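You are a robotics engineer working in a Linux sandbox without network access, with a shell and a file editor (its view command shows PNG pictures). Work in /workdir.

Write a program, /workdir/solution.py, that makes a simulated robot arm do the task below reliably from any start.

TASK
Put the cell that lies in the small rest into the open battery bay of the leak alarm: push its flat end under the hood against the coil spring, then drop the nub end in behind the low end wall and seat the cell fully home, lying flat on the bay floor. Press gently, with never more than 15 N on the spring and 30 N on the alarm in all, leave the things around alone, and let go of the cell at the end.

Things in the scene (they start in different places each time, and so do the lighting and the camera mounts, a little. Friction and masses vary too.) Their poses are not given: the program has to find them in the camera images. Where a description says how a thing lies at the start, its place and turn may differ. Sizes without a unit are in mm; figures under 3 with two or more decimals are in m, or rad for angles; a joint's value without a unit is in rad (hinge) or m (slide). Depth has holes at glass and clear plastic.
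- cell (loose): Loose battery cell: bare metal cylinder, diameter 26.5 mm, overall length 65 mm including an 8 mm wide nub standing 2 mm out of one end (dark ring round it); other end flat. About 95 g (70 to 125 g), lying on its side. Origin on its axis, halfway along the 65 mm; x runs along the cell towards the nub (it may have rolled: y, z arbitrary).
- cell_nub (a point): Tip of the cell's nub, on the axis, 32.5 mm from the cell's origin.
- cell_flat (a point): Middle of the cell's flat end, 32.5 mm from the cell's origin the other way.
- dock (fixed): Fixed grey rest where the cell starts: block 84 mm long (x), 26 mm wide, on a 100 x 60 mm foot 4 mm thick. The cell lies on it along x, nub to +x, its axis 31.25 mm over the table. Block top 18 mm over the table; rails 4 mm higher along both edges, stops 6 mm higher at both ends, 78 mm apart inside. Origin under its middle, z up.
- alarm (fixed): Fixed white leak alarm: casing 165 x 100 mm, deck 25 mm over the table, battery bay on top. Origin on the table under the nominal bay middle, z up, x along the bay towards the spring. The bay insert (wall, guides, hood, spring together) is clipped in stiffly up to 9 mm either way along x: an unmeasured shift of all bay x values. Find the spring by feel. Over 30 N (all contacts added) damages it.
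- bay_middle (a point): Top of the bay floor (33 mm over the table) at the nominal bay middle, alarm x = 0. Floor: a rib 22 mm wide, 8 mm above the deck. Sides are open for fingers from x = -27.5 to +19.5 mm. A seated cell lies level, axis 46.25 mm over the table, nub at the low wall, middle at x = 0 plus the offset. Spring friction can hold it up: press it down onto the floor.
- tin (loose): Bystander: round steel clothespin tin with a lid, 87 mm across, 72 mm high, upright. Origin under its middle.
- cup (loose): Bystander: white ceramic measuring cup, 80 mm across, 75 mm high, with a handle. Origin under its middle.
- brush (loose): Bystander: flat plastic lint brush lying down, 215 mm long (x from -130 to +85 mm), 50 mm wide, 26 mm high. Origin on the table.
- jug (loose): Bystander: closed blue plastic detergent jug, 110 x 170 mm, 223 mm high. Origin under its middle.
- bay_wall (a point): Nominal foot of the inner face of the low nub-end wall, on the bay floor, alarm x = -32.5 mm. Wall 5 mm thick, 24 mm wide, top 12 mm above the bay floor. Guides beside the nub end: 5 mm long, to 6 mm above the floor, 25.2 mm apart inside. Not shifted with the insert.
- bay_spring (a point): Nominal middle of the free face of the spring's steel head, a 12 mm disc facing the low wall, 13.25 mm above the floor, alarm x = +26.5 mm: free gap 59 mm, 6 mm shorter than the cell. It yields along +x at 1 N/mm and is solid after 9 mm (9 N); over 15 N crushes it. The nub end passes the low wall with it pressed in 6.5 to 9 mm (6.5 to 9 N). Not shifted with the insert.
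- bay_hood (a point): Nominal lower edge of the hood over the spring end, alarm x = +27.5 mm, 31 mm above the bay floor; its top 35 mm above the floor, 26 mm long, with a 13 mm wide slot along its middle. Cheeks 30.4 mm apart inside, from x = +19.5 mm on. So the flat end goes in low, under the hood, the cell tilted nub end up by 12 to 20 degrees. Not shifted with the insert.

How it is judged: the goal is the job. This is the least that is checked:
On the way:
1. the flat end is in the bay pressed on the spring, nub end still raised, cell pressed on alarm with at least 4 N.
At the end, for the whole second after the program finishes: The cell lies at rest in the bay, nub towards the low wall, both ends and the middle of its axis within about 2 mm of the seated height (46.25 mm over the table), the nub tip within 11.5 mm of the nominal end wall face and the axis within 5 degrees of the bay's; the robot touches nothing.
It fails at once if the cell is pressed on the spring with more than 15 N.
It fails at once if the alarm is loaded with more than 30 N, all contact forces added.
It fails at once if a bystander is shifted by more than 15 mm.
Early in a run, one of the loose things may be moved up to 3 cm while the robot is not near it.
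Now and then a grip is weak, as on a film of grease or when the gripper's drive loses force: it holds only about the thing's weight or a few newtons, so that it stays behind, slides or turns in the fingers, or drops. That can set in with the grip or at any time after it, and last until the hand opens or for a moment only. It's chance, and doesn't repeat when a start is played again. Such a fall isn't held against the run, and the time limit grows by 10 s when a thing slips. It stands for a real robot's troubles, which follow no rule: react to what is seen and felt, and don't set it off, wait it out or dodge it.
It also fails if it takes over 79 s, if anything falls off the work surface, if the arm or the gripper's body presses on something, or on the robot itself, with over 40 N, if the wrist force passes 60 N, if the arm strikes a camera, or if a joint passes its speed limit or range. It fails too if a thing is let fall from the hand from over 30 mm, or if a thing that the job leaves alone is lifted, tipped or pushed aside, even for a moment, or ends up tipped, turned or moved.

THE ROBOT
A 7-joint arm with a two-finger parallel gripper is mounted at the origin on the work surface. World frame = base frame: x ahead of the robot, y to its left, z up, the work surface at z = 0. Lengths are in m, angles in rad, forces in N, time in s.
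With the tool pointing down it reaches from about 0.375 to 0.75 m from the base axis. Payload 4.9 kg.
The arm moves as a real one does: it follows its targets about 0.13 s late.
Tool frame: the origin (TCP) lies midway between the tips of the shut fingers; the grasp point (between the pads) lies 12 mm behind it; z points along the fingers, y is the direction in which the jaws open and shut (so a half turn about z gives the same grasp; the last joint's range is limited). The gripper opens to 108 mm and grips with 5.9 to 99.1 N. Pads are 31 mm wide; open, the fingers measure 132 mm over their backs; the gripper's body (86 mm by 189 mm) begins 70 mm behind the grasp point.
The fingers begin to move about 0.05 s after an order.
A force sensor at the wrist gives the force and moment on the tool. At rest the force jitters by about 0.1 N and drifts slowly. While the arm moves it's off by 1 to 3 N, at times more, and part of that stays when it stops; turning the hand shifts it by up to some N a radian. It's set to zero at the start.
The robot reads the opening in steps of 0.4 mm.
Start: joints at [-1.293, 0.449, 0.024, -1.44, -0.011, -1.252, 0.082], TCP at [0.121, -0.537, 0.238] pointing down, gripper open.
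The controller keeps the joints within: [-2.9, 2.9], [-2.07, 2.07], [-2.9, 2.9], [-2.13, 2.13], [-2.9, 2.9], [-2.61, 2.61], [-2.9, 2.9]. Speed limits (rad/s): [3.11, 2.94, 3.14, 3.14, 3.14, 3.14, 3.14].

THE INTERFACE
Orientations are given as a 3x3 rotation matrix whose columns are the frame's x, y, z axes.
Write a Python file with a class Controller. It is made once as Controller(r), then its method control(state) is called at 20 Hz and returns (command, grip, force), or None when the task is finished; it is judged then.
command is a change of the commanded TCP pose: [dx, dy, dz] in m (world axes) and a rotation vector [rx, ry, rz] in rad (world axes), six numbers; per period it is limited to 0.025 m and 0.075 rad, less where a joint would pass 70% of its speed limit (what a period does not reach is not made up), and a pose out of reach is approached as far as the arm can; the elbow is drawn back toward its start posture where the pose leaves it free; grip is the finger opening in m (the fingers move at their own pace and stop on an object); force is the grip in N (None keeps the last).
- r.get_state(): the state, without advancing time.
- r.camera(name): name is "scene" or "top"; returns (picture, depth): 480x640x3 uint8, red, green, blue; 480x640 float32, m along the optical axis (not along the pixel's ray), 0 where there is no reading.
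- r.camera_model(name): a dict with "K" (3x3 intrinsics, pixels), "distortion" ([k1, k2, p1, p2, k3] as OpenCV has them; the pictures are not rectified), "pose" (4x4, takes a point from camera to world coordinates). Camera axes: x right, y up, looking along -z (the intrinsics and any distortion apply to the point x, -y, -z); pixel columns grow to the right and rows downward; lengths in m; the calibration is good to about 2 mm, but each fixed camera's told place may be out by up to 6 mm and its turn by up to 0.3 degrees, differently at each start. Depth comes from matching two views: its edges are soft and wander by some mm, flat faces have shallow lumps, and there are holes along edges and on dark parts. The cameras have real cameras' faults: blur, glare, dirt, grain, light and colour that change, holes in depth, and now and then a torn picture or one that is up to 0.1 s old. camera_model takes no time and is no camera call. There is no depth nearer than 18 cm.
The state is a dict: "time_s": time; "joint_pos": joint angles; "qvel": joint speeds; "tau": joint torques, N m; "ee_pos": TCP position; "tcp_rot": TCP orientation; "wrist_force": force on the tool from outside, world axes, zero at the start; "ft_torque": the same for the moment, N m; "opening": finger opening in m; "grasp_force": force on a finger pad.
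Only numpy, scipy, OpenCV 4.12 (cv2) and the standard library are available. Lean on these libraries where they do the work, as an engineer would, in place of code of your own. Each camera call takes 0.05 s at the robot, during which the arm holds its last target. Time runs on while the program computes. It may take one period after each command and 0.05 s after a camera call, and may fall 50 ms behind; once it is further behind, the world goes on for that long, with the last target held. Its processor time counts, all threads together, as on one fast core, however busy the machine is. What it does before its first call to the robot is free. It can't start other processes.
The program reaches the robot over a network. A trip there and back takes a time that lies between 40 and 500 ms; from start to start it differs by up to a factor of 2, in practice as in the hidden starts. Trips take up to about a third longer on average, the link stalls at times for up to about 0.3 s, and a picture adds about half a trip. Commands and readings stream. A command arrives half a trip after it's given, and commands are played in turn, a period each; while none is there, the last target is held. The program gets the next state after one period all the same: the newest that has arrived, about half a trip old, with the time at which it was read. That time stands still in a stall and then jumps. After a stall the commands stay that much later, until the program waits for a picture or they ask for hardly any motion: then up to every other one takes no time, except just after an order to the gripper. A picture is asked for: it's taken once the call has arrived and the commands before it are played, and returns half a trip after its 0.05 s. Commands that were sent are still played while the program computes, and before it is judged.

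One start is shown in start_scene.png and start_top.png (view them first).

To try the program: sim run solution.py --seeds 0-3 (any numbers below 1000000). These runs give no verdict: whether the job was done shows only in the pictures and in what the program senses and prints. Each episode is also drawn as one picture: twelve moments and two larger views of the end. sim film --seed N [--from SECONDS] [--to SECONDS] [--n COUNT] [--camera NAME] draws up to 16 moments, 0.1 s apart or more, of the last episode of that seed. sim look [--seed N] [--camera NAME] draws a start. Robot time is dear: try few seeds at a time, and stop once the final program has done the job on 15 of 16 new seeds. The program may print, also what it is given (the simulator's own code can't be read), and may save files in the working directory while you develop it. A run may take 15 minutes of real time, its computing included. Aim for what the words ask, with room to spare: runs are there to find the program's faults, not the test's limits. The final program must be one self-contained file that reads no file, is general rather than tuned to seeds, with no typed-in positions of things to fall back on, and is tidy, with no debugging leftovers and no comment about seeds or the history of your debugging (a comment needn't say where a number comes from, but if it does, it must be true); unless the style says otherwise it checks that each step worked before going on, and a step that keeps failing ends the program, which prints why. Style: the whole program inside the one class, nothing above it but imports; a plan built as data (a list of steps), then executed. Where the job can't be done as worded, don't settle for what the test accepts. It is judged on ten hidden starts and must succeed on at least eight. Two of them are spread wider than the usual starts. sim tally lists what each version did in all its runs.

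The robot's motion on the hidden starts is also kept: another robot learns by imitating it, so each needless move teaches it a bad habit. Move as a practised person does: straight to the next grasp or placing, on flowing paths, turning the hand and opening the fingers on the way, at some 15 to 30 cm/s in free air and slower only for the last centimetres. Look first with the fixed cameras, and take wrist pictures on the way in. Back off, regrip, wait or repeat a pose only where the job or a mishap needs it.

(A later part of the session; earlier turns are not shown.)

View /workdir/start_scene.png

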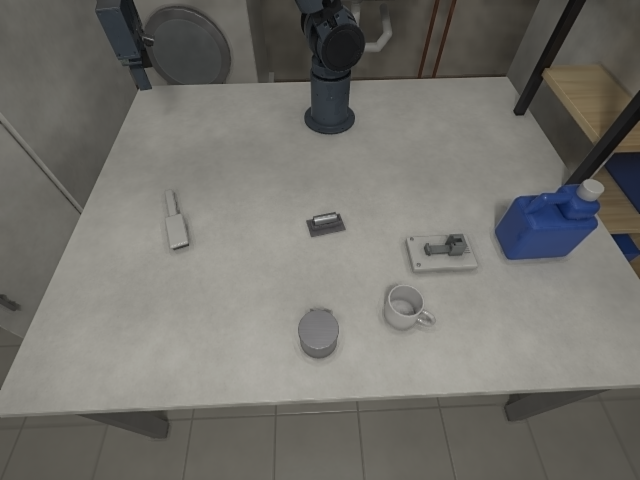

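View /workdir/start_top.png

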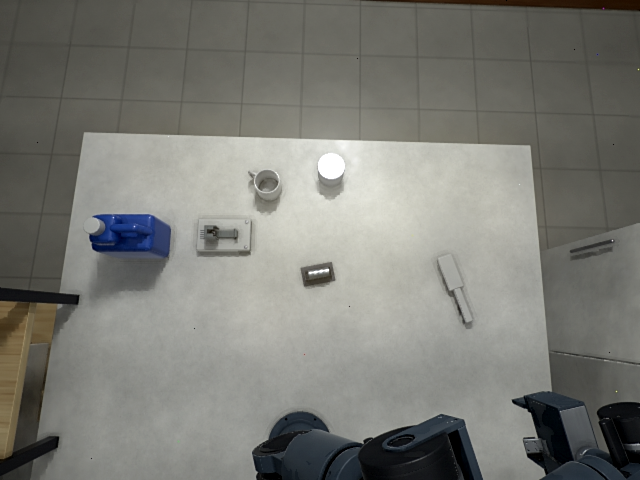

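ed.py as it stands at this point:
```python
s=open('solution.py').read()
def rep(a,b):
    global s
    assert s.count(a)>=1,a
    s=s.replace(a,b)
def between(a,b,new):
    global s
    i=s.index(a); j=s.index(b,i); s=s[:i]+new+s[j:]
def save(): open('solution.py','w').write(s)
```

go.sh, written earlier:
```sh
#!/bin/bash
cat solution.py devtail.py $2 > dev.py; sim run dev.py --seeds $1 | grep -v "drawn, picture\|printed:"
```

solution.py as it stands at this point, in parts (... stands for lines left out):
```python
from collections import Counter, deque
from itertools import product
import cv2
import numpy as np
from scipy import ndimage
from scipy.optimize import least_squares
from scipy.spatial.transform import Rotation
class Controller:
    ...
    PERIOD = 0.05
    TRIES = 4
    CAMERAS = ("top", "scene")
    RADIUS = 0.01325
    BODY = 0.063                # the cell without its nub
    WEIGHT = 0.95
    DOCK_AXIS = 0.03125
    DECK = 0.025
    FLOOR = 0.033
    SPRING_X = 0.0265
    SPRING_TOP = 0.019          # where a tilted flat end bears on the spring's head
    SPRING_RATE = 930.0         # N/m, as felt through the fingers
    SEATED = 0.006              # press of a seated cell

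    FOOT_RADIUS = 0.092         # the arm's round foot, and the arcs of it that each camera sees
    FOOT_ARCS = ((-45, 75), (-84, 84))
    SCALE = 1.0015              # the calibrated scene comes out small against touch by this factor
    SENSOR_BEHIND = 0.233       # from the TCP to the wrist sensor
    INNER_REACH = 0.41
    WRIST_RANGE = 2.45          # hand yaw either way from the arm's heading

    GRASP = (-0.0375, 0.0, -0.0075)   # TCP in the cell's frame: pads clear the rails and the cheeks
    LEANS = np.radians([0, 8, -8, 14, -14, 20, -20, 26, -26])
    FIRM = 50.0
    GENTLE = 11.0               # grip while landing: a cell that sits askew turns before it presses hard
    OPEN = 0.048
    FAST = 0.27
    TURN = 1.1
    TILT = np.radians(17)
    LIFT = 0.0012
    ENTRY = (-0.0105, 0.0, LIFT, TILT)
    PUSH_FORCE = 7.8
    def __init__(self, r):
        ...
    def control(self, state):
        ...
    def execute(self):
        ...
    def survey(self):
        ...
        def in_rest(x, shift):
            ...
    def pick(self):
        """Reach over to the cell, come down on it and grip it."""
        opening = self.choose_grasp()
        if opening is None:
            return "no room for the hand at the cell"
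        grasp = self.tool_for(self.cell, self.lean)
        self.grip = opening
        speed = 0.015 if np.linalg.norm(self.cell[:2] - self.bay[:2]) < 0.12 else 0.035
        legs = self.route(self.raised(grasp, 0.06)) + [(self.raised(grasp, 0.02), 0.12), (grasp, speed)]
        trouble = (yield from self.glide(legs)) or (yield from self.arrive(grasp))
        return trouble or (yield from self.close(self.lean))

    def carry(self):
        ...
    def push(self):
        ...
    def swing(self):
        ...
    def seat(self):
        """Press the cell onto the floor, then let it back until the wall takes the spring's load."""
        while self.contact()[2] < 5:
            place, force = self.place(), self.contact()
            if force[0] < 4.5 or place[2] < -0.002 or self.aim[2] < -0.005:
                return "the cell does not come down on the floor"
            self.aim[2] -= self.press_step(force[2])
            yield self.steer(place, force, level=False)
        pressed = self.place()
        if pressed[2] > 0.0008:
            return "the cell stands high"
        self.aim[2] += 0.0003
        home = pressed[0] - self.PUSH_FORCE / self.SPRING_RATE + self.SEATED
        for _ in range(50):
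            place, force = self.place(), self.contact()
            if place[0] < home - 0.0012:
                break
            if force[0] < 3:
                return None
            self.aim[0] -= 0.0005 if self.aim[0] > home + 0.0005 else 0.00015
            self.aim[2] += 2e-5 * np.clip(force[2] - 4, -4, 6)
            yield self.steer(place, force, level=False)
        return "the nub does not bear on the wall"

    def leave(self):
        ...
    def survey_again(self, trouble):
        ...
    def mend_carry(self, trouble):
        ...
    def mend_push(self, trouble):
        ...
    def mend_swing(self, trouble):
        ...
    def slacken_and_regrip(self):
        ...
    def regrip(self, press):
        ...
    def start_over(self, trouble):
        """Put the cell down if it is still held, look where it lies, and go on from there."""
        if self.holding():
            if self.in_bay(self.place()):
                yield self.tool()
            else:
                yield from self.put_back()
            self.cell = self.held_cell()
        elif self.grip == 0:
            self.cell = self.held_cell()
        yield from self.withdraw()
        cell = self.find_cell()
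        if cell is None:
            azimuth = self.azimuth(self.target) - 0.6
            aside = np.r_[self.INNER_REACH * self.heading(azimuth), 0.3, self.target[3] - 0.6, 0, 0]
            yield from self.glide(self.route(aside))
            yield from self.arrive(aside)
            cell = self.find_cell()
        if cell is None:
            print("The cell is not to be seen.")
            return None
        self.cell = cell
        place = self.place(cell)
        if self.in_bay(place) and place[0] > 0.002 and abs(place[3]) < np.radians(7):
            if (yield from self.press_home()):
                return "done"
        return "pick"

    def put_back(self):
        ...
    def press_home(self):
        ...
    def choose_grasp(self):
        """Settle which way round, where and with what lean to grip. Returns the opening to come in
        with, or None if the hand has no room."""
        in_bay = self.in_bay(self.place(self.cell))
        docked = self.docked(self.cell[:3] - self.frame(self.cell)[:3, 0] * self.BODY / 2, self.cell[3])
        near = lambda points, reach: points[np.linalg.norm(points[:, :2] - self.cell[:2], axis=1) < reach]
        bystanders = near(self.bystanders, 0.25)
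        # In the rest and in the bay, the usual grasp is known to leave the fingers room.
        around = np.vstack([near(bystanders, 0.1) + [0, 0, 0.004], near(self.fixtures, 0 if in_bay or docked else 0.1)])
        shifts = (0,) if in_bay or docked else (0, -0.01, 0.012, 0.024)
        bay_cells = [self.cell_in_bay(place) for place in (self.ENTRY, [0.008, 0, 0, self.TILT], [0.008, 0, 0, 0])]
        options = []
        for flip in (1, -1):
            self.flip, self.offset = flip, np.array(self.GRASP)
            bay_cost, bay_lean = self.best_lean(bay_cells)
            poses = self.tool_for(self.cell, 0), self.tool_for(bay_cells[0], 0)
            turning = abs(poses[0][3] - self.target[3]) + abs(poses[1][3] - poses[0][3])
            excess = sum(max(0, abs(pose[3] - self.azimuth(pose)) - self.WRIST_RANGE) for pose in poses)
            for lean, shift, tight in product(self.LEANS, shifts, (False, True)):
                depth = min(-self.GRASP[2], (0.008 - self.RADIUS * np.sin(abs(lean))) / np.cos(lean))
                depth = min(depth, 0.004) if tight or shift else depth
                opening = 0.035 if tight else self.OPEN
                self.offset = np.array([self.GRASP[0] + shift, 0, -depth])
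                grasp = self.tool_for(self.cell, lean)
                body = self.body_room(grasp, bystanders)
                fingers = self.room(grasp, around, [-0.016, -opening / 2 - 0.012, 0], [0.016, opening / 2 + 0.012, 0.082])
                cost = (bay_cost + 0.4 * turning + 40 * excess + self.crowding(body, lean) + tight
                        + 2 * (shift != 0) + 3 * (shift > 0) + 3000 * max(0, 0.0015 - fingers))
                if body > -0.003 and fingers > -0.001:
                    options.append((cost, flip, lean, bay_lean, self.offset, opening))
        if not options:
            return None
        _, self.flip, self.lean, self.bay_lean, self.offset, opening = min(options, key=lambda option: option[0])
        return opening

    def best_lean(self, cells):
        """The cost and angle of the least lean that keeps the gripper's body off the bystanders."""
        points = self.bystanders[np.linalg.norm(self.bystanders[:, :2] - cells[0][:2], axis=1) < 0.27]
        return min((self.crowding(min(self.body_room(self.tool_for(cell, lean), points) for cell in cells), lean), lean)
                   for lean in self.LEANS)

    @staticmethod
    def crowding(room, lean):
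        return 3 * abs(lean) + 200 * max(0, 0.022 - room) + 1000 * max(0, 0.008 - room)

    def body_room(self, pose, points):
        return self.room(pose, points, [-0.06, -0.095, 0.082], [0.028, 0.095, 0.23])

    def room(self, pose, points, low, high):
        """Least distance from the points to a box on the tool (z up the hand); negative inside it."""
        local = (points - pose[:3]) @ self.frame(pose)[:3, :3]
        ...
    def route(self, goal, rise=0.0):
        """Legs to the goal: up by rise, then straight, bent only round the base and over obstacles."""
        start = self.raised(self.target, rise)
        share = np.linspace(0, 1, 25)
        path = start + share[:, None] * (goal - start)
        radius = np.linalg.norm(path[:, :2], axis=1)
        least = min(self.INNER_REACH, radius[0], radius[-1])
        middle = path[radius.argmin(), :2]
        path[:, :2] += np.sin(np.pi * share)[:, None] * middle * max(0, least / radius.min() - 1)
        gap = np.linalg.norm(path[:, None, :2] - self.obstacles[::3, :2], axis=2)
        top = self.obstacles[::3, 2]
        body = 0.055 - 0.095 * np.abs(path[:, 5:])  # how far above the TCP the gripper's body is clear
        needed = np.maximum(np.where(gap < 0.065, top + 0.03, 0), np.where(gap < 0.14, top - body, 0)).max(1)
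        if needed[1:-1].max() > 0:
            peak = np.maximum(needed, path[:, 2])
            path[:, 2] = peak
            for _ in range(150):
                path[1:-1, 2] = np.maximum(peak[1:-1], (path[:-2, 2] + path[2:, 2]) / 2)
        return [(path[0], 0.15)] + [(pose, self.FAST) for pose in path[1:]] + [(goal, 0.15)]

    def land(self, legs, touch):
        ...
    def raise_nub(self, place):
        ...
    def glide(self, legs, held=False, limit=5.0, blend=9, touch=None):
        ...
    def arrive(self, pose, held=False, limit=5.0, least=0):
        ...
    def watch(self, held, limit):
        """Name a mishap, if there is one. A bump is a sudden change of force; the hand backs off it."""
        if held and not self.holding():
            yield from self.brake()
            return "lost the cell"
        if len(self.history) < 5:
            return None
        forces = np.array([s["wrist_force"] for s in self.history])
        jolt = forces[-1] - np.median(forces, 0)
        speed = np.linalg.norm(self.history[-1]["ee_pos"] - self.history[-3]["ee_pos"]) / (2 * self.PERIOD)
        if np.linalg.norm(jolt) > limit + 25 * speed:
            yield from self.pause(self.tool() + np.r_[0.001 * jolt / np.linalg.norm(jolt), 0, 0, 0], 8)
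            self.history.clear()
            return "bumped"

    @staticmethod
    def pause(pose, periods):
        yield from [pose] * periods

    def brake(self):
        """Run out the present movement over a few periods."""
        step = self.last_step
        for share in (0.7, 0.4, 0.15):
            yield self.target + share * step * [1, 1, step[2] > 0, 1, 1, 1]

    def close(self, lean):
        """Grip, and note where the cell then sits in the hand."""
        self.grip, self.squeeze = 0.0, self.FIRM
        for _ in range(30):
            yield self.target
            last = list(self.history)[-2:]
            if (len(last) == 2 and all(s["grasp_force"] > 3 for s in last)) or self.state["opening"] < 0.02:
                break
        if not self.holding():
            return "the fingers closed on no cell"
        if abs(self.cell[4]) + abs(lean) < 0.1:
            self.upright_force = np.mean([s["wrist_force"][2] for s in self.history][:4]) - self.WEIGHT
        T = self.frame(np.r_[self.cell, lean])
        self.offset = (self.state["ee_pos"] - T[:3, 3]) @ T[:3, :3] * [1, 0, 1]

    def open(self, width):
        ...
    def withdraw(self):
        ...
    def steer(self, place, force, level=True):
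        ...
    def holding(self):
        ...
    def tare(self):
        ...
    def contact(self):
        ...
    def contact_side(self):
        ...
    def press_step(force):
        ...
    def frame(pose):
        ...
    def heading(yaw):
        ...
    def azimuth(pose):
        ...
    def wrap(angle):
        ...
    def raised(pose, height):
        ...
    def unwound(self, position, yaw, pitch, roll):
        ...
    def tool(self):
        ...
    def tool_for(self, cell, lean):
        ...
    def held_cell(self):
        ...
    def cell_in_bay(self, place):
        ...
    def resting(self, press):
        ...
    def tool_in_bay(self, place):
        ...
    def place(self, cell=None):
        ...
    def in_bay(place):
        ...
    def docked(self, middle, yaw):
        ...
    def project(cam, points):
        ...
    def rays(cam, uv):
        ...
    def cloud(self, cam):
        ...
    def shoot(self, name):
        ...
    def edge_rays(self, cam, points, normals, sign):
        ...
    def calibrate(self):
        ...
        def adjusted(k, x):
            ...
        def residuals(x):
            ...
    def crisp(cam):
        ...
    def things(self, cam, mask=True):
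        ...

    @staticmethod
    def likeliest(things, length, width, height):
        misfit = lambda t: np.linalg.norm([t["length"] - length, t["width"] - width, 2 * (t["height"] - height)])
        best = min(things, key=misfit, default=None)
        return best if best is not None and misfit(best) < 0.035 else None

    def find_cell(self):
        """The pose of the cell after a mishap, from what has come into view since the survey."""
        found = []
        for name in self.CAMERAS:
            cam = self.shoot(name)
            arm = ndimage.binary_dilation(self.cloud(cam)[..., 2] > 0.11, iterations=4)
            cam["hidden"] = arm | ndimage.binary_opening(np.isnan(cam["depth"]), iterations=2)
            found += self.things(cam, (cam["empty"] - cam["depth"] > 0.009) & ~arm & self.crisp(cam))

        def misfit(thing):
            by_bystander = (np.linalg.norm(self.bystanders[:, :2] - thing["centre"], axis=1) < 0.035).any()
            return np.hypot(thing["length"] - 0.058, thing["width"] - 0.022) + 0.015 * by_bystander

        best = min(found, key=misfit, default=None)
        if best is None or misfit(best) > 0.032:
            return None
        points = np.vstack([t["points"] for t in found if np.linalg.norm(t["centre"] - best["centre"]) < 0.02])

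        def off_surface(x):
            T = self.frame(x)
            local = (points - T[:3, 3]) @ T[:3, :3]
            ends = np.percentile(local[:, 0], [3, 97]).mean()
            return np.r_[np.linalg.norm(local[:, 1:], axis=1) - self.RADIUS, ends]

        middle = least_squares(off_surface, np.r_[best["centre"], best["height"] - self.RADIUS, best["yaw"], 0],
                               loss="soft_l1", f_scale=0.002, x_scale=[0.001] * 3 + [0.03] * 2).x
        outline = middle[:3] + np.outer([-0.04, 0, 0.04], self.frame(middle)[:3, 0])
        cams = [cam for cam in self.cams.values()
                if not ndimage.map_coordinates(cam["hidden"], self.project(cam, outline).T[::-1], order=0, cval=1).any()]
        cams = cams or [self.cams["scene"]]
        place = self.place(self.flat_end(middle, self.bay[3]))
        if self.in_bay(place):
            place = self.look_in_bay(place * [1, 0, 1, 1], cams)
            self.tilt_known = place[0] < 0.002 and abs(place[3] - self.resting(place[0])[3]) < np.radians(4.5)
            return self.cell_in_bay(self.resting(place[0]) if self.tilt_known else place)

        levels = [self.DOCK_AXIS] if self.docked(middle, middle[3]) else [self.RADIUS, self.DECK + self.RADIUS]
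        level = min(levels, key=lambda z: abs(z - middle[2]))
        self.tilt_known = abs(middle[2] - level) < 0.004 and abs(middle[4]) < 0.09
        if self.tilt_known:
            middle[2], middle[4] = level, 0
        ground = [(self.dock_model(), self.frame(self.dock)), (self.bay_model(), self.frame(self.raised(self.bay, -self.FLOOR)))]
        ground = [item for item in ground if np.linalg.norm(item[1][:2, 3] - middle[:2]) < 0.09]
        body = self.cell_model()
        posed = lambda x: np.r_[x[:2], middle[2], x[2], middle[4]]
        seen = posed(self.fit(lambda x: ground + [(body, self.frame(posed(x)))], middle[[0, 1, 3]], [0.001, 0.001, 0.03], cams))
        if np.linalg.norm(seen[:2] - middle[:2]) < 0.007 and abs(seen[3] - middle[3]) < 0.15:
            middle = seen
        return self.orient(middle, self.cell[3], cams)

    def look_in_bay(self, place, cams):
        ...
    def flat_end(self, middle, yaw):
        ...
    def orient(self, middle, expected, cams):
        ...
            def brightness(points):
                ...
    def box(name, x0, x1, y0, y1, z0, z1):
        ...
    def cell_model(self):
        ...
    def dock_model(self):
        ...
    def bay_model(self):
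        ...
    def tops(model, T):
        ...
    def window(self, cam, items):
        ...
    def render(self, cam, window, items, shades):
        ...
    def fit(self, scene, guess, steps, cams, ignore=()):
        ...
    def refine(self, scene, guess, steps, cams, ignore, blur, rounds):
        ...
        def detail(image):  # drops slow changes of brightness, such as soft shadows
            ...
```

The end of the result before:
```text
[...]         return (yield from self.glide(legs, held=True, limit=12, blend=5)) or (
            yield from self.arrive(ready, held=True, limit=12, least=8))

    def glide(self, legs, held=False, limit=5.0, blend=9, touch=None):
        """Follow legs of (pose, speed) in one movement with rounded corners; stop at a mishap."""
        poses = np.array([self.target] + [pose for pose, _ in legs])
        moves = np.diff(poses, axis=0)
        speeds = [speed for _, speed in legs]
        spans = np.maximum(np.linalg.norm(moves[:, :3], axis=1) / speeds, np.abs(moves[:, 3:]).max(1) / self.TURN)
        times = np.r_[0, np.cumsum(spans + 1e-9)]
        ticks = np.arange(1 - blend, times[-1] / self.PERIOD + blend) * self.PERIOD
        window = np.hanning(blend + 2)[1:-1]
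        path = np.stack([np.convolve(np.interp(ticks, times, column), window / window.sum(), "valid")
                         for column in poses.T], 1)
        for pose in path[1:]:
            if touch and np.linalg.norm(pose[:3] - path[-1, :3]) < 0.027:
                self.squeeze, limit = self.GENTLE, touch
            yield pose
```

```bash
cd /workdir; python3 - <<'E'
from ed import *
rep("""            yield from self.brake()
""","""            self.cell, self.grip = self.held_cell(), self.OPEN
            yield from self.brake()
""")
between("    def brake(self)","    def close(self",'''    def brake(self):
        """Run out the present movement over a few periods, but go no lower."""
        step, height = self.last_step, max(self.target[2], self.tool()[2] + 0.004)
        for share in (0.7, 0.4, 0.15):
            pose = self.target + share * step
            yield self.raised(pose, max(0, height - pose[2]))

''')
rep("""        # In the rest and in the bay, the usual grasp is known to leave the fingers room.
        around = np.vstack([near(bystanders, 0.1) + [0, 0, 0.004], near(self.fixtures, 0 if in_bay or docked else 0.1)])
        shifts = (0,) if in_bay or docked else (0, -0.01, 0.012, 0.024)
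""","""        around, shifts = near(bystanders, 0.1) + [0, 0, 0.004], (0,)
        if not (in_bay or docked):  # there, the usual grasp is known to leave the fingers room
            table = self.tops([[self.box("table", -65, 5, -42, 42, 0, 0)]], self.frame([*self.cell[:2], 0, self.cell[3], 0]))
            around, shifts = np.vstack([around, near(self.fixtures, 0.1), table]), (0, -0.01, 0.012, 0.024)
""")
rep("""                   for lean in self.LEANS)
""","""                   for lean in self.LEANS if abs(lean) < self.PLACING_LEAN)
""")
rep("    FIRM = 50.0\n","    PLACING_LEAN = np.radians(21)   # beyond this an opening finger would touch the alarm's deck\n    FIRM = 50.0\n")
save()
E
cat > inj4.py <<'E'
Dev=Controller
class Controller(Dev):
    def inject(s,out):
        if s.tag=='carry' and 'd' not in s.once and hasattr(s,'offset'):
            k=int(abs(s.bay0[1])*1e3)%4; dist=np.linalg.norm(s.tool()[:3]-s.tool_in_bay(s.ENTRY)[:3])
            if dist<[.14,.095,.065,.04][k]:
                s.n=getattr(s,'n',0)+1
                if s.n==1: s.notes.append('DROP %d'%k)
                if s.n>3: s.once.add('d')
                return out[0],.03,out[2]
        return out
    def leave(s):
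        o=yield from Dev.leave(s)
        if o is None:
            i=len(s.log); yield from Dev.press_home(s); L=s.log[i:]
            z=np.array([l[1]['ee_pos'][2] for l in L]); f=np.array([l[1]['wrist_force'][2] for l in L]); j=np.argmax(z<.0625); f=f-np.median(f[j-8:j+4])
            k=j+np.argmax(f[j:]>1.2); s.notes.append('PROBE first touch %.2f lowest %.2f'%(z[k]*1e3-59.5,z.min()*1e3-59.5))
        return o
E
./go.sh 23-30 inj4.py
```

```text
seed 23: ran (28.52 s, 1.32 s of it while the program computed)
  peaks (forces smoothed over 0.04 s; joint_speed as a share of its limit): {'wrist_N': 21.59, 'joint_speed': 0.29}
    8.1 s, carry: lost the cell
    The cell is seated.
    614_158 | min grip 0 | survey@0.0 bay [615. 159.  68.] cell [ 504. -186.   60.] nub  | pick@5.3 flip -1 lean [0. 0.] off [-37.7  -0.   -7.1] | DROP 2 | carry@8.1 | look [-7.9  0.  -0.4 15.2]->[-7.6  0.   0.4 14.2] | start_over@9.9 -> pick  [621.2 174.6  45.8  68.1  14.6] | pick@14.0 flip -1 lean [0. 0.] off [-37.8  -0.   -7.1] | carry@14.9 | push@17.1 [ 8.3 -0.   1.2 17.3] F[7.5 0.3 0.6] | swing@18.7 [8.1 0.2 0.5 0.5] F[8.  1.2 0.4] | seat@20.5 [5.8 0.1 0.3 0. ] F[ 2.7 -2.7  2.1] shift 0.1 | look [6. 0. 0. 0.]->[5.5 0.  0.  1.8] | PROBE first touch -0.14 lowest -0.35 | leave@27.1
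seed 24: ran (13.92 s, 1.07 s of it while the program computed)
  peaks (forces smoothed over 0.04 s; joint_speed as a share of its limit): {'wrist_N': 2.27, 'joint_speed': 0.44}
    7.8 s, carry: lost the cell
    The cell is not to be seen.
    Stopped: step 'carry' could not be completed (lost the cell).
    455_-86 | min grip 0 | survey@0.0 bay [456. -86.  90.] cell [592.  96.  40.] nub  | pick@6.1 flip 1 lean [0. 0.] off [-37.6  -0.   -6.9] | DROP 2 | carry@7.8 | start_over@11.6 -> None  [461.9 -74.7  95.   87.8  16.3]
seed 25: ran (27.22 s, 0.86 s of it while the program computed)
  peaks (forces smoothed over 0.04 s; joint_speed as a share of its limit): {'wrist_N': 11.01, 'joint_speed': 0.55}
    6.3 s, carry: lost the cell
    The cell is seated.
    599_12 | min grip 0 | survey@0.0 bay [600.  13.  83.] cell [ 418. -139.   89.] nub  | pick@4.8 flip -1 lean [0. 0.] off [-37.7  -0.   -6.9] | DROP 0 | carry@6.3 | start_over@7.8 -> pick  [ 571.2 -120.5   13.2  120.7    0. ] | pick@11.0 flip -1 lean [0. 0.] off [-37.6   0.   -7. ] | carry@13.6 | push@15.7 [ 7.4 -0.1  1.4 17.2] F[ 7.6 -1.1 -0.1] | swing@17.4 [ 6.7 -0.1  0.7  0.4] F[7.9 1.2 1.4] | seat@19.5 [ 4.6 -0.2 -0.2  0. ] F[ 2.8 -2.6  6.3] shift -0.2 | look [6. 0. 0. 0.]->[5.4 0.  0.  1.6] | PROBE first touch -0.20 lowest -0.39 | leave@25.9
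seed 26: ran (33.54 s, 1.73 s of it while the program computed)
  peaks (forces smoothed over 0.04 s; joint_speed as a share of its limit): {'wrist_N': 10.22, 'joint_speed': 0.3}
    6.6 s, carry: lost the cell
    13.6 s, carry: lost the cell
    The cell is seated.
    563_131 | min grip 0 | survey@0.0 bay [563. 132. 103.] cell [679. -75.  59.] nub  | pick@5.9 flip -1 lean [0. 0.] off [-37.7  -0.   -7.3] | carry@6.6 | start_over@7.9 -> pick  [679.  -79.3  31.2  57.4   0. ] | pick@11.5 flip -1 lean [0. 0.] off [-37.6   0.   -7.1] | DROP 3 | carry@13.6 | look [-6.2 -0.  -0.7 15. ]->[-4.7  0.   0.2 12.7] | start_over@14.9 -> pick  [558.5 151.6  45.9 103.2  13.7] | pick@19.0 flip -1 lean [0. 0.] off [-37.8   0.   -7.2] | carry@19.8 | push@21.7 [ 8.4  0.2  1.3 17.2] F[ 7.5 -0.5  1.1] | swing@23.3 [ 8.1 -0.   0.4  0.4] F[8.  0.8 1.5] | seat@25.0 [ 5.8 -0.3  0.1  0. ] F[2.9 1.7 7.2] shift 0.2 | look [6. 0. 0. 0.]->[6.8 0.  0.  0.3] | PROBE first touch -0.21 lowest -0.44 | leave@32.0
seed 27: stopped at 22.15 s: the force at the wrist passed 60 N (22.15 s, 1.2 s of it while the program computed)
  peaks (forces smoothed over 0.04 s; joint_speed as a share of its limit): {'wrist_N': 63.22, 'joint_speed': 0.69}
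    7.8 s, carry: lost the cell
    16.8 s, pick: the hand does not reach its place
seed 28: ran (29.36 s, 1.65 s of it while the program computed)
  peaks (forces smoothed over 0.04 s; joint_speed as a share of its limit): {'wrist_N': 13.63, 'joint_speed': 0.49}
    7.9 s, carry: lost the cell
    The cell is seated.
    647_232 | min grip 0 | survey@0.0 bay [648. 233.  63.] cell [ 567. -151.  145.] nub  | pick@5.9 flip -1 lean [0. 0.] off [-37.6   0.   -6.9] | DROP 0 | carry@7.9 | start_over@9.1 -> pick  [611.1  95.2  13.2  60.9   0. ] | pick@12.7 flip -1 lean [0. 0.] off [-37.8   0.   -7.6] | carry@15.3 | push@17.6 [ 7.9 -0.   1.2 17.3] F[7.5 0.5 0.3] | swing@19.2 [ 7.3 -0.1  0.9  0.5] F[7.8 1.6 0.7] | seat@21.4 [ 5.2  0.1 -0.1  0. ] F[ 2.9 -2.7  2.6] shift 0.0 | look [6. 0. 0. 0.]->[ 4.9  0.   3.7 -0.3] | PROBE first touch -0.16 lowest -0.31 | leave@28.0
seed 29: ran (28.58 s, 0.75 s of it while the program computed)
  peaks (forces smoothed over 0.04 s; joint_speed as a share of its limit): {'wrist_N': 12.09, 'joint_speed': 0.34}
    7.3 s, carry: lost the cell
    The cell is seated.
    406_204 | min grip 0 | survey@0.0 bay [406. 205.  77.] cell [ 479. -274.   84.] nub  | pick@4.8 flip -1 lean [0. 0.] off [-37.8   0.   -6.9] | DROP 0 | carry@7.3 | start_over@8.5 -> pick  [415.1  62.1  13.2  75.6   0. ] | pick@12.4 flip -1 lean [0. 0.] off [-37.6  -0.   -6.9] | carry@15.0 | push@17.4 [ 6.6  0.1  1.  17.3] F[ 7.5 -0.6  1.3] | swing@19.1 [6.  0.2 0.6 0.5] F[8.2 1.4 0.4] | seat@20.6 [ 3.6 -0.3 -0.1  0.1] F[ 2.3  0.2 -1.3] shift 0.3 | look [6. 0. 0. 0.]->[5.  0.  0.  0.9] | PROBE first touch -0.18 lowest -0.51 | leave@27.2
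seed 30: ran (25.08 s, 0.54 s of it while the program computed)
  peaks (forces smoothed over 0.04 s; joint_speed as a share of its limit): {'wrist_N': 10.61, 'joint_speed': 0.4}
    6.9 s, carry: lost the cell
    The cell is seated.
    458_71 | min grip 0 | survey@0.0 bay [458.  71.  96.] cell [ 535. -205.   37.] nub  | pick@4.8 flip -1 lean [0. 0.] off [-37.8   0.   -7.6] | DROP 3 | carry@6.9 | look [-6.8 -0.  -0.3 11.9]->[-4.5  0.   0.4 13.7] | start_over@8.2 -> pick  [456.3  91.6  45.9  95.7  13.7] | pick@11.6 flip -1 lean [0. 0.] off [-37.9   0.   -7.2] | carry@12.5 | push@14.3 [ 8.8  0.2  1.3 17.2] F[ 7.4 -0.5  1.5] | swing@15.9 [ 8.4 -0.3  0.5  0.3] F[8.2 0.4 1.5] | seat@17.3 [ 6.1 -0.3  0.1  0. ] F[2.8 1.6 7.7] shift 0.0 | look [6. 0. 0. 0.]->[6.1 0.  0.  1. ] | PROBE first touch -0.31 lowest -0.47 | leave@23.7
8 run
```

```bash
cd /workdir; cp pics/film_*_24.png pics/z.png; cp pics/film_*_27.png pics/z2.png; python3 pl.py data/r_614_158.pkl 7 28 pics/z3.png
```

View /workdir/pics/z.png

View /workdir/pics/z2.png

View /workdir/pics/z3.png

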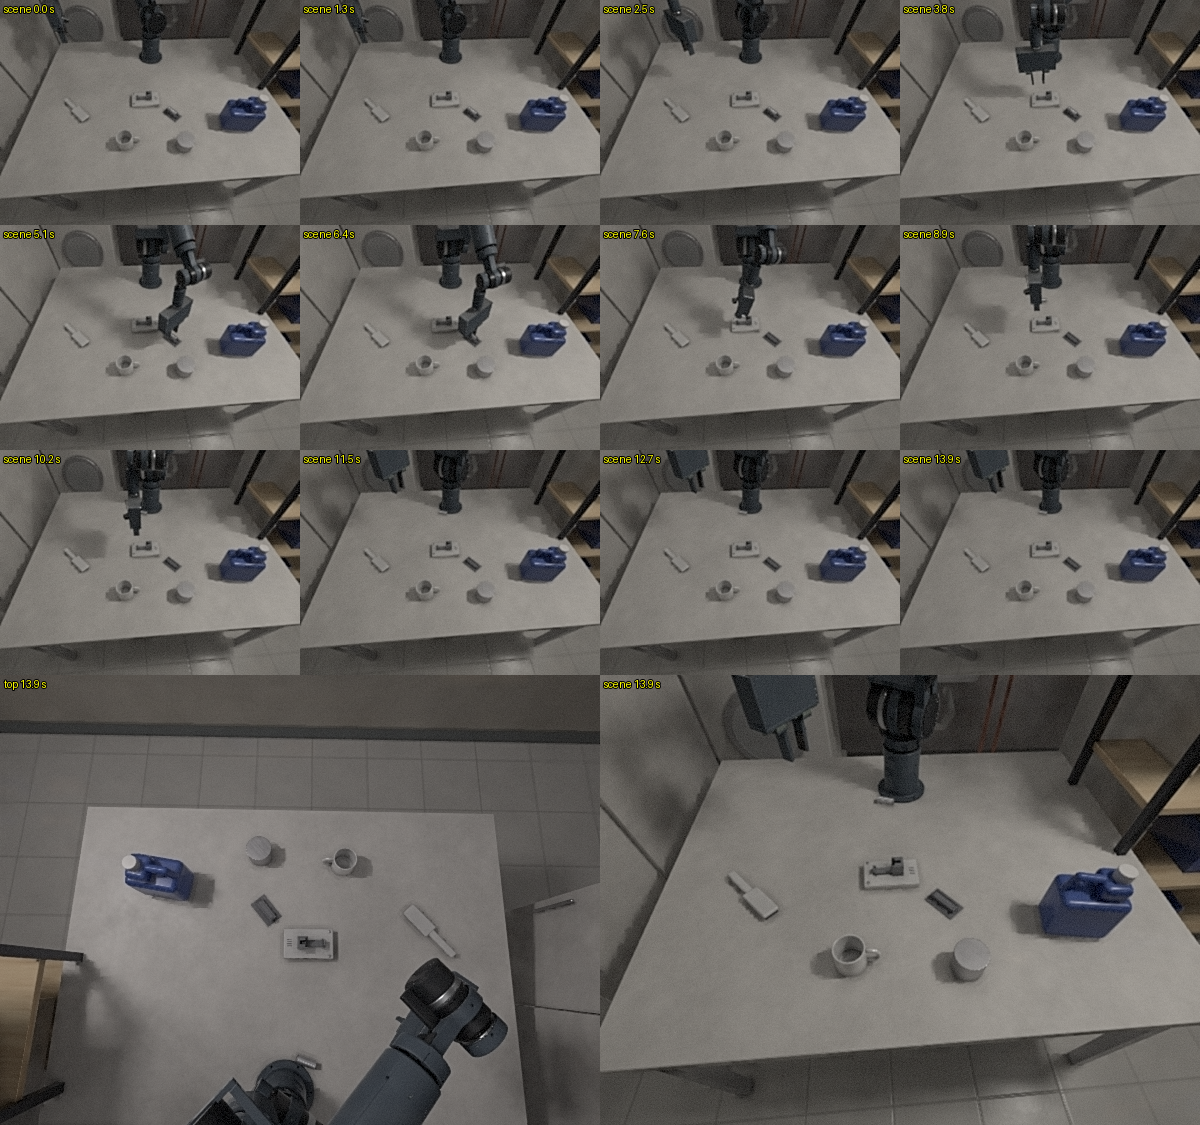

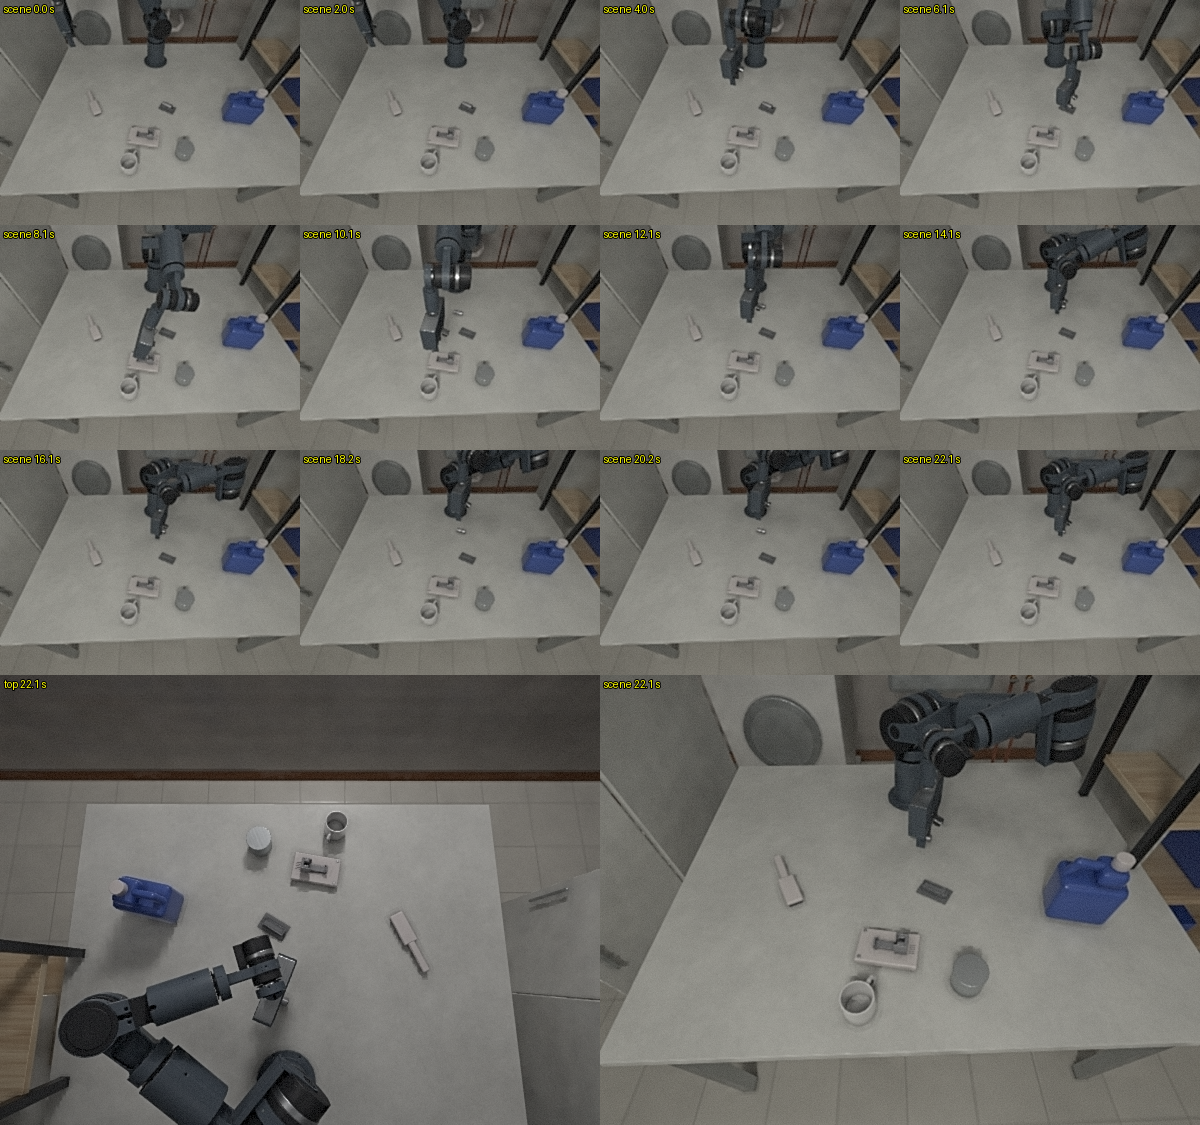

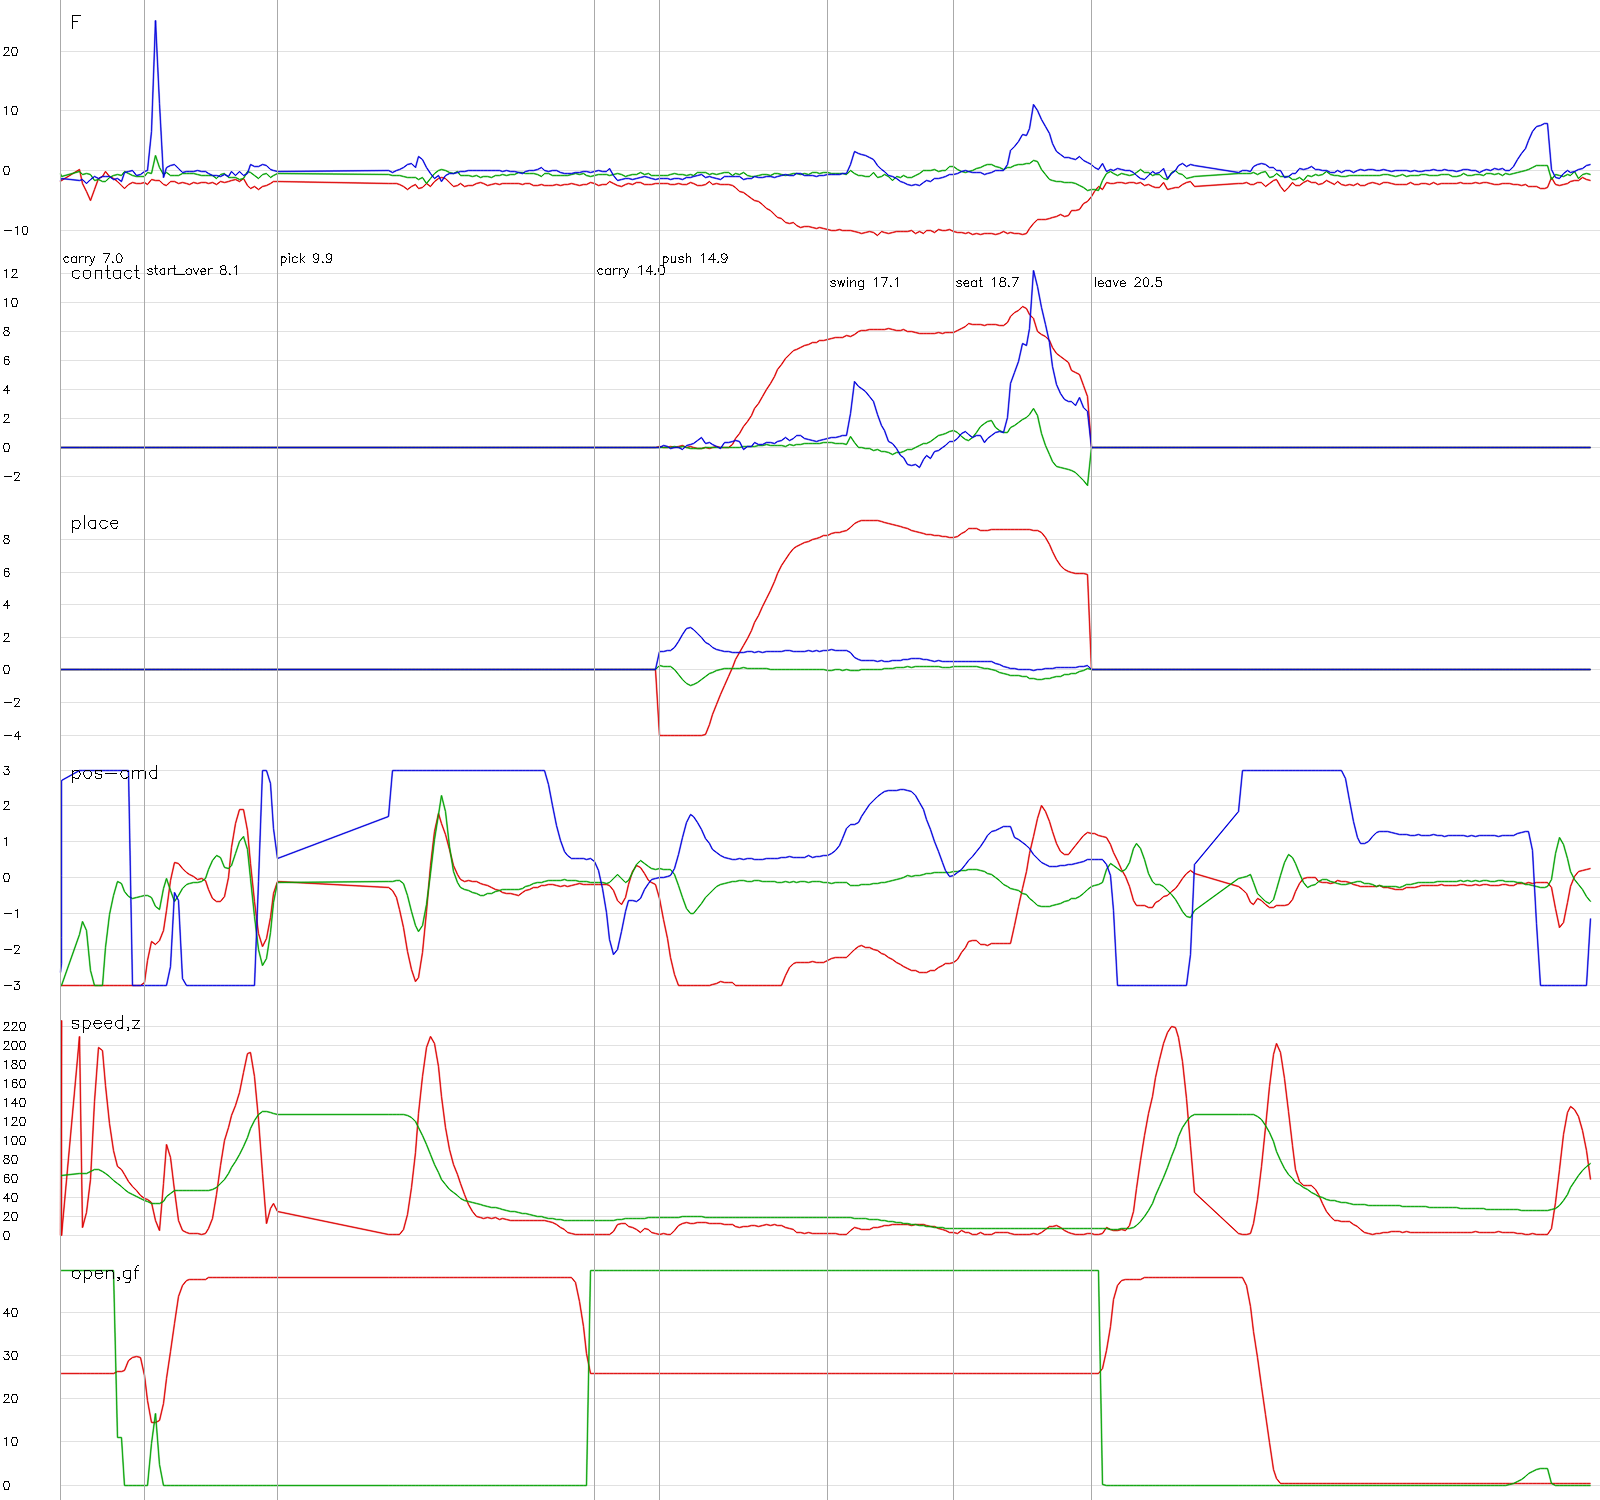

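```bash
cd /workdir; python3 - <<'E'
from ed import *
rep("    INNER_REACH = 0.41\n","    WRIST_BEHIND = 0.3          # roughly, from the TCP to the wrist's joints\n    REACH = (0.375, 0.75)       # of the wrist, from the base axis\n    INNER_PATH = 0.41           # paths keep this far from the base axis\n")
rep("self.INNER_REACH","self.INNER_PATH")
rep("""                cost = (bay_cost + 0.4 * turning + 40 * excess + self.crowding(body, lean) + tight
                        + 2 * (shift != 0) + 3 * (shift > 0) + 3000 * max(0, 0.0015 - fingers))
                if body > -0.003 and fingers > -0.001:
""","""                spare = self.spare_reach(grasp)
                cost = (bay_cost + 0.4 * turning + 40 * excess + self.crowding(body, lean) + tight + 2 * (shift != 0)
                        + 3 * (shift > 0) + 3000 * max(0, 0.0015 - fingers) + 500 * max(0, 0.01 - spare))
                if body > -0.003 and fingers > -0.001 and spare > -0.005:
""")
rep("""    def body_room(self""","""    def spare_reach(self, pose):
        radius = np.linalg.norm((pose[:3] + self.WRIST_BEHIND * self.frame(pose)[:3, 2])[:2])
        return min(radius - self.REACH[0], self.REACH[1] - radius)

    def body_room(self""")
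rep("with, or None if the hand has no room.","with, or None if no grasp has room and reach.")
rep('"no room for the hand at the cell"','"the hand has no room at the cell, or cannot reach it"')
rep("""        cell = self.find_cell()
        if cell is None:
            azimuth""","""        cell = self.find_cell_at_rest()
        if cell is None:
            azimuth""")
rep("            cell = self.find_cell()\n","            cell = self.find_cell_at_rest()\n")
rep("""    def find_cell(self):""",'''    def find_cell_at_rest(self):
        """Look until the cell is seen to lie still; a dropped one may roll for a while."""
        before = None
        for look in range(6):
            cell = self.find_cell()
            if cell is None:
                if look and before is None:
                    return None
            elif self.in_bay(self.place(cell)) or self.docked(cell[:2] - self.BODY / 2 * self.heading(cell[3]), cell[3]):
                return cell
            elif before is not None and np.linalg.norm(cell[:3] - before[:3]) < 0.003:
                return cell
            before = cell
        return before

    def find_cell(self):''')
rep("self.aim[0] -= 0.0005 if","self.aim[0] -= 0.0004 if")
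save()
E
cat > inj5.py <<'E'
exec(open('inj4.py').read().split('    def leave')[0]) if False else None
E
python3 - <<'E'
s=open('inj4.py').read(); open('inj5.py','w').write(s.split('    def leave')[0])
E
./go.sh 27,31-33 inj5.py
```

```text
seed 27: stopped at 33.52 s: the program stopped with an error, or used up its computing time (33.52 s, 1.48 s of it while the program computed)
  peaks (forces smoothed over 0.04 s; joint_speed as a share of its limit): {'wrist_N': 9.22, 'joint_speed': 0.31}
    Traceback (most recent call last):
      File "/workdir/dev.py", line 1077, in control
        pickle.dump(dict(log=s.log,bay=s.frame(s.bay),frames=s.r.frames,models={n:s.r.camera_model(n) for n in s.CAMERAS}),open('data/r_%s.pkl'%s.name,'wb')); return None
        ~~~~~~~~~~~^^^^^^^^^^^^^^^^^^^^^^^^^^^^^^^^^^^^^^^^^^^^^^^^^^^^^^^^^^^^^^^^^^^^^^^^^^^^^^^^^^^^^^^^^^^^^^^^^^^^^^^^^^^^^^^^^^^^^^^^^^^^^^^^^^^^^^^^^^
    OSError: [Errno 27] File too large
    7.5 s, carry: lost the cell
    14.8 s, carry: lost the cell
    23.5 s, carry: the cell may sit askew in the fingers
    The cell is seated.
    692_-100 | min grip 0 | survey@0.0 bay [ 693. -100.   80.] cell [506.  70.  58.] nub  | pick@5.9 flip -1 lean [0. 0.] off [-37.8   0.   -7. ] | DROP 0 | carry@7.5 | start_over@8.8 -> pick  [504.1 -15.2  13.2  40.1   0. ] | pick@14.2 flip -1 lean [0. 0.] off [-37.6  -0.   -7.2] | carry@14.8 | start_over@16.1 -> pick  [537.3 -51.1   8.   34.2   5.7] | pick@20.7 flip -1 lean [0. 0.] off [-37.8  -0.   -7.4] | carry@23.5 | regrip@25.3 | push@27.6 [ 5.2  0.1  1.3 17.2] F[ 7.4 -0.1  0.5] | swing@29.3 [4.9 0.2 0.2 0.4] F[ 8.1  0.9 -0.2] | seat@31.3 [ 2.7 -0.2  0.2  0. ] F[ 3.  -0.1  6.4] shift 0.2 | look [6. 0. 0. 0.]->[6.7 0.  8.  3. ] | leave@32.7
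seed 31: ran (27.57 s, 1.11 s of it while the program computed)
  peaks (forces smoothed over 0.04 s; joint_speed as a share of its limit): {'wrist_N': 9.25, 'joint_speed': 0.27}
    8.2 s, carry: lost the cell
    17.0 s, carry: the cell may sit askew in the fingers
    The cell is seated.
    578_-176 | min grip 0 | survey@0.0 bay [ 578. -177.   88.] cell [617. 216.  80.] nub  | pick@6.2 flip -1 lean [0. 0.] off [-37.8   0.   -7.1] | DROP 0 | carry@8.2 | start_over@9.5 -> pick  [ 584.2 -103.8   84.8   81.7   -7.9] | pick@14.6 flip -1 lean [0. 0.] off [-37.6  -0.   -7. ] | carry@17.0 | regrip@18.8 | push@20.8 [ 5.2  0.2  1.6 17.2] F[7.4 0.3 0.6] | swing@22.5 [4.6 0.  1.3 0.4] F[8.1 1.1 0.2] | seat@24.3 [ 2.5 -0.7  0.1  0.1] F[2.8 0.8 6.5] shift 0.2 | look [6. 0. 0. 0.]->[6.5 0.  0.  0.3] | leave@25.8
seed 32: ran (25.71 s, 1.62 s of it while the program computed)
  peaks (forces smoothed over 0.04 s; joint_speed as a share of its limit): {'wrist_N': 9.7, 'joint_speed': 0.26}
    11.0 s, carry: lost the cell
    The cell is seated.
    609_-27 | min grip 0 | survey@0.0 bay [610. -28.  80.] cell [497. 314. 109.] nub  | pick@7.7 flip -1 lean [-20.   0.] off [-37.6  -0.   -3.1] | DROP 3 | carry@11.0 | look [-3.3 -0.  -0.6 13.6]->[-4.5  0.   0.  15.8] | start_over@12.5 -> pick  [613.3  -7.6  45.9  79.8  13.6] | pick@16.3 flip -1 lean [0. 0.] off [-37.8  -0.   -7.3] | carry@17.1 | push@19.1 [ 8.9  0.1  1.2 17.2] F[ 7.5 -0.8  2.1] | swing@20.8 [8.4 0.2 0.4 0.4] F[8.  0.9 1. ] | seat@22.5 [ 6.2 -0.6  0.2  0. ] F[2.3 2.8 6.6] shift 0.3 | look [6. 0. 0. 0.]->[5.8 0.  0.  1.2] | leave@23.9
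seed 33: ran (25.06 s, 0.99 s of it while the program computed)
  peaks (forces smoothed over 0.04 s; joint_speed as a share of its limit): {'wrist_N': 9.21, 'joint_speed': 0.26}
    9.5 s, carry: lost the cell
    The cell is seated.
    610_-170 | min grip 0 | survey@0.0 bay [ 611. -170.   76.] cell [570. 245. 112.] nub  | pick@6.8 flip -1 lean [0. 0.] off [-37.7   0.   -7. ] | DROP 2 | carry@9.5 | look [-1.3 -0.  -0.9 14.6]->[-4.5  0.   0.  12.1] | start_over@11.3 -> pick  [ 615.6 -150.3   45.9   76.4   13.7] | pick@15.5 flip -1 lean [0. 0.] off [-37.8   0.   -7.3] | carry@16.3 | push@18.5 [ 6.5 -0.5  1.5 17.2] F[7.5 0.5 3.6] | swing@20.1 [ 6.5 -0.3  0.4  0.4] F[ 7.1 -0.5  1.1] | seat@21.7 [ 5.8 -0.3  0.4  0.1] F[2.9 0.3 9.2] shift 0.7 | look [6. 0. 0. 0.]->[3.9 0.  0.  0.3] | leave@23.1
4 run
```

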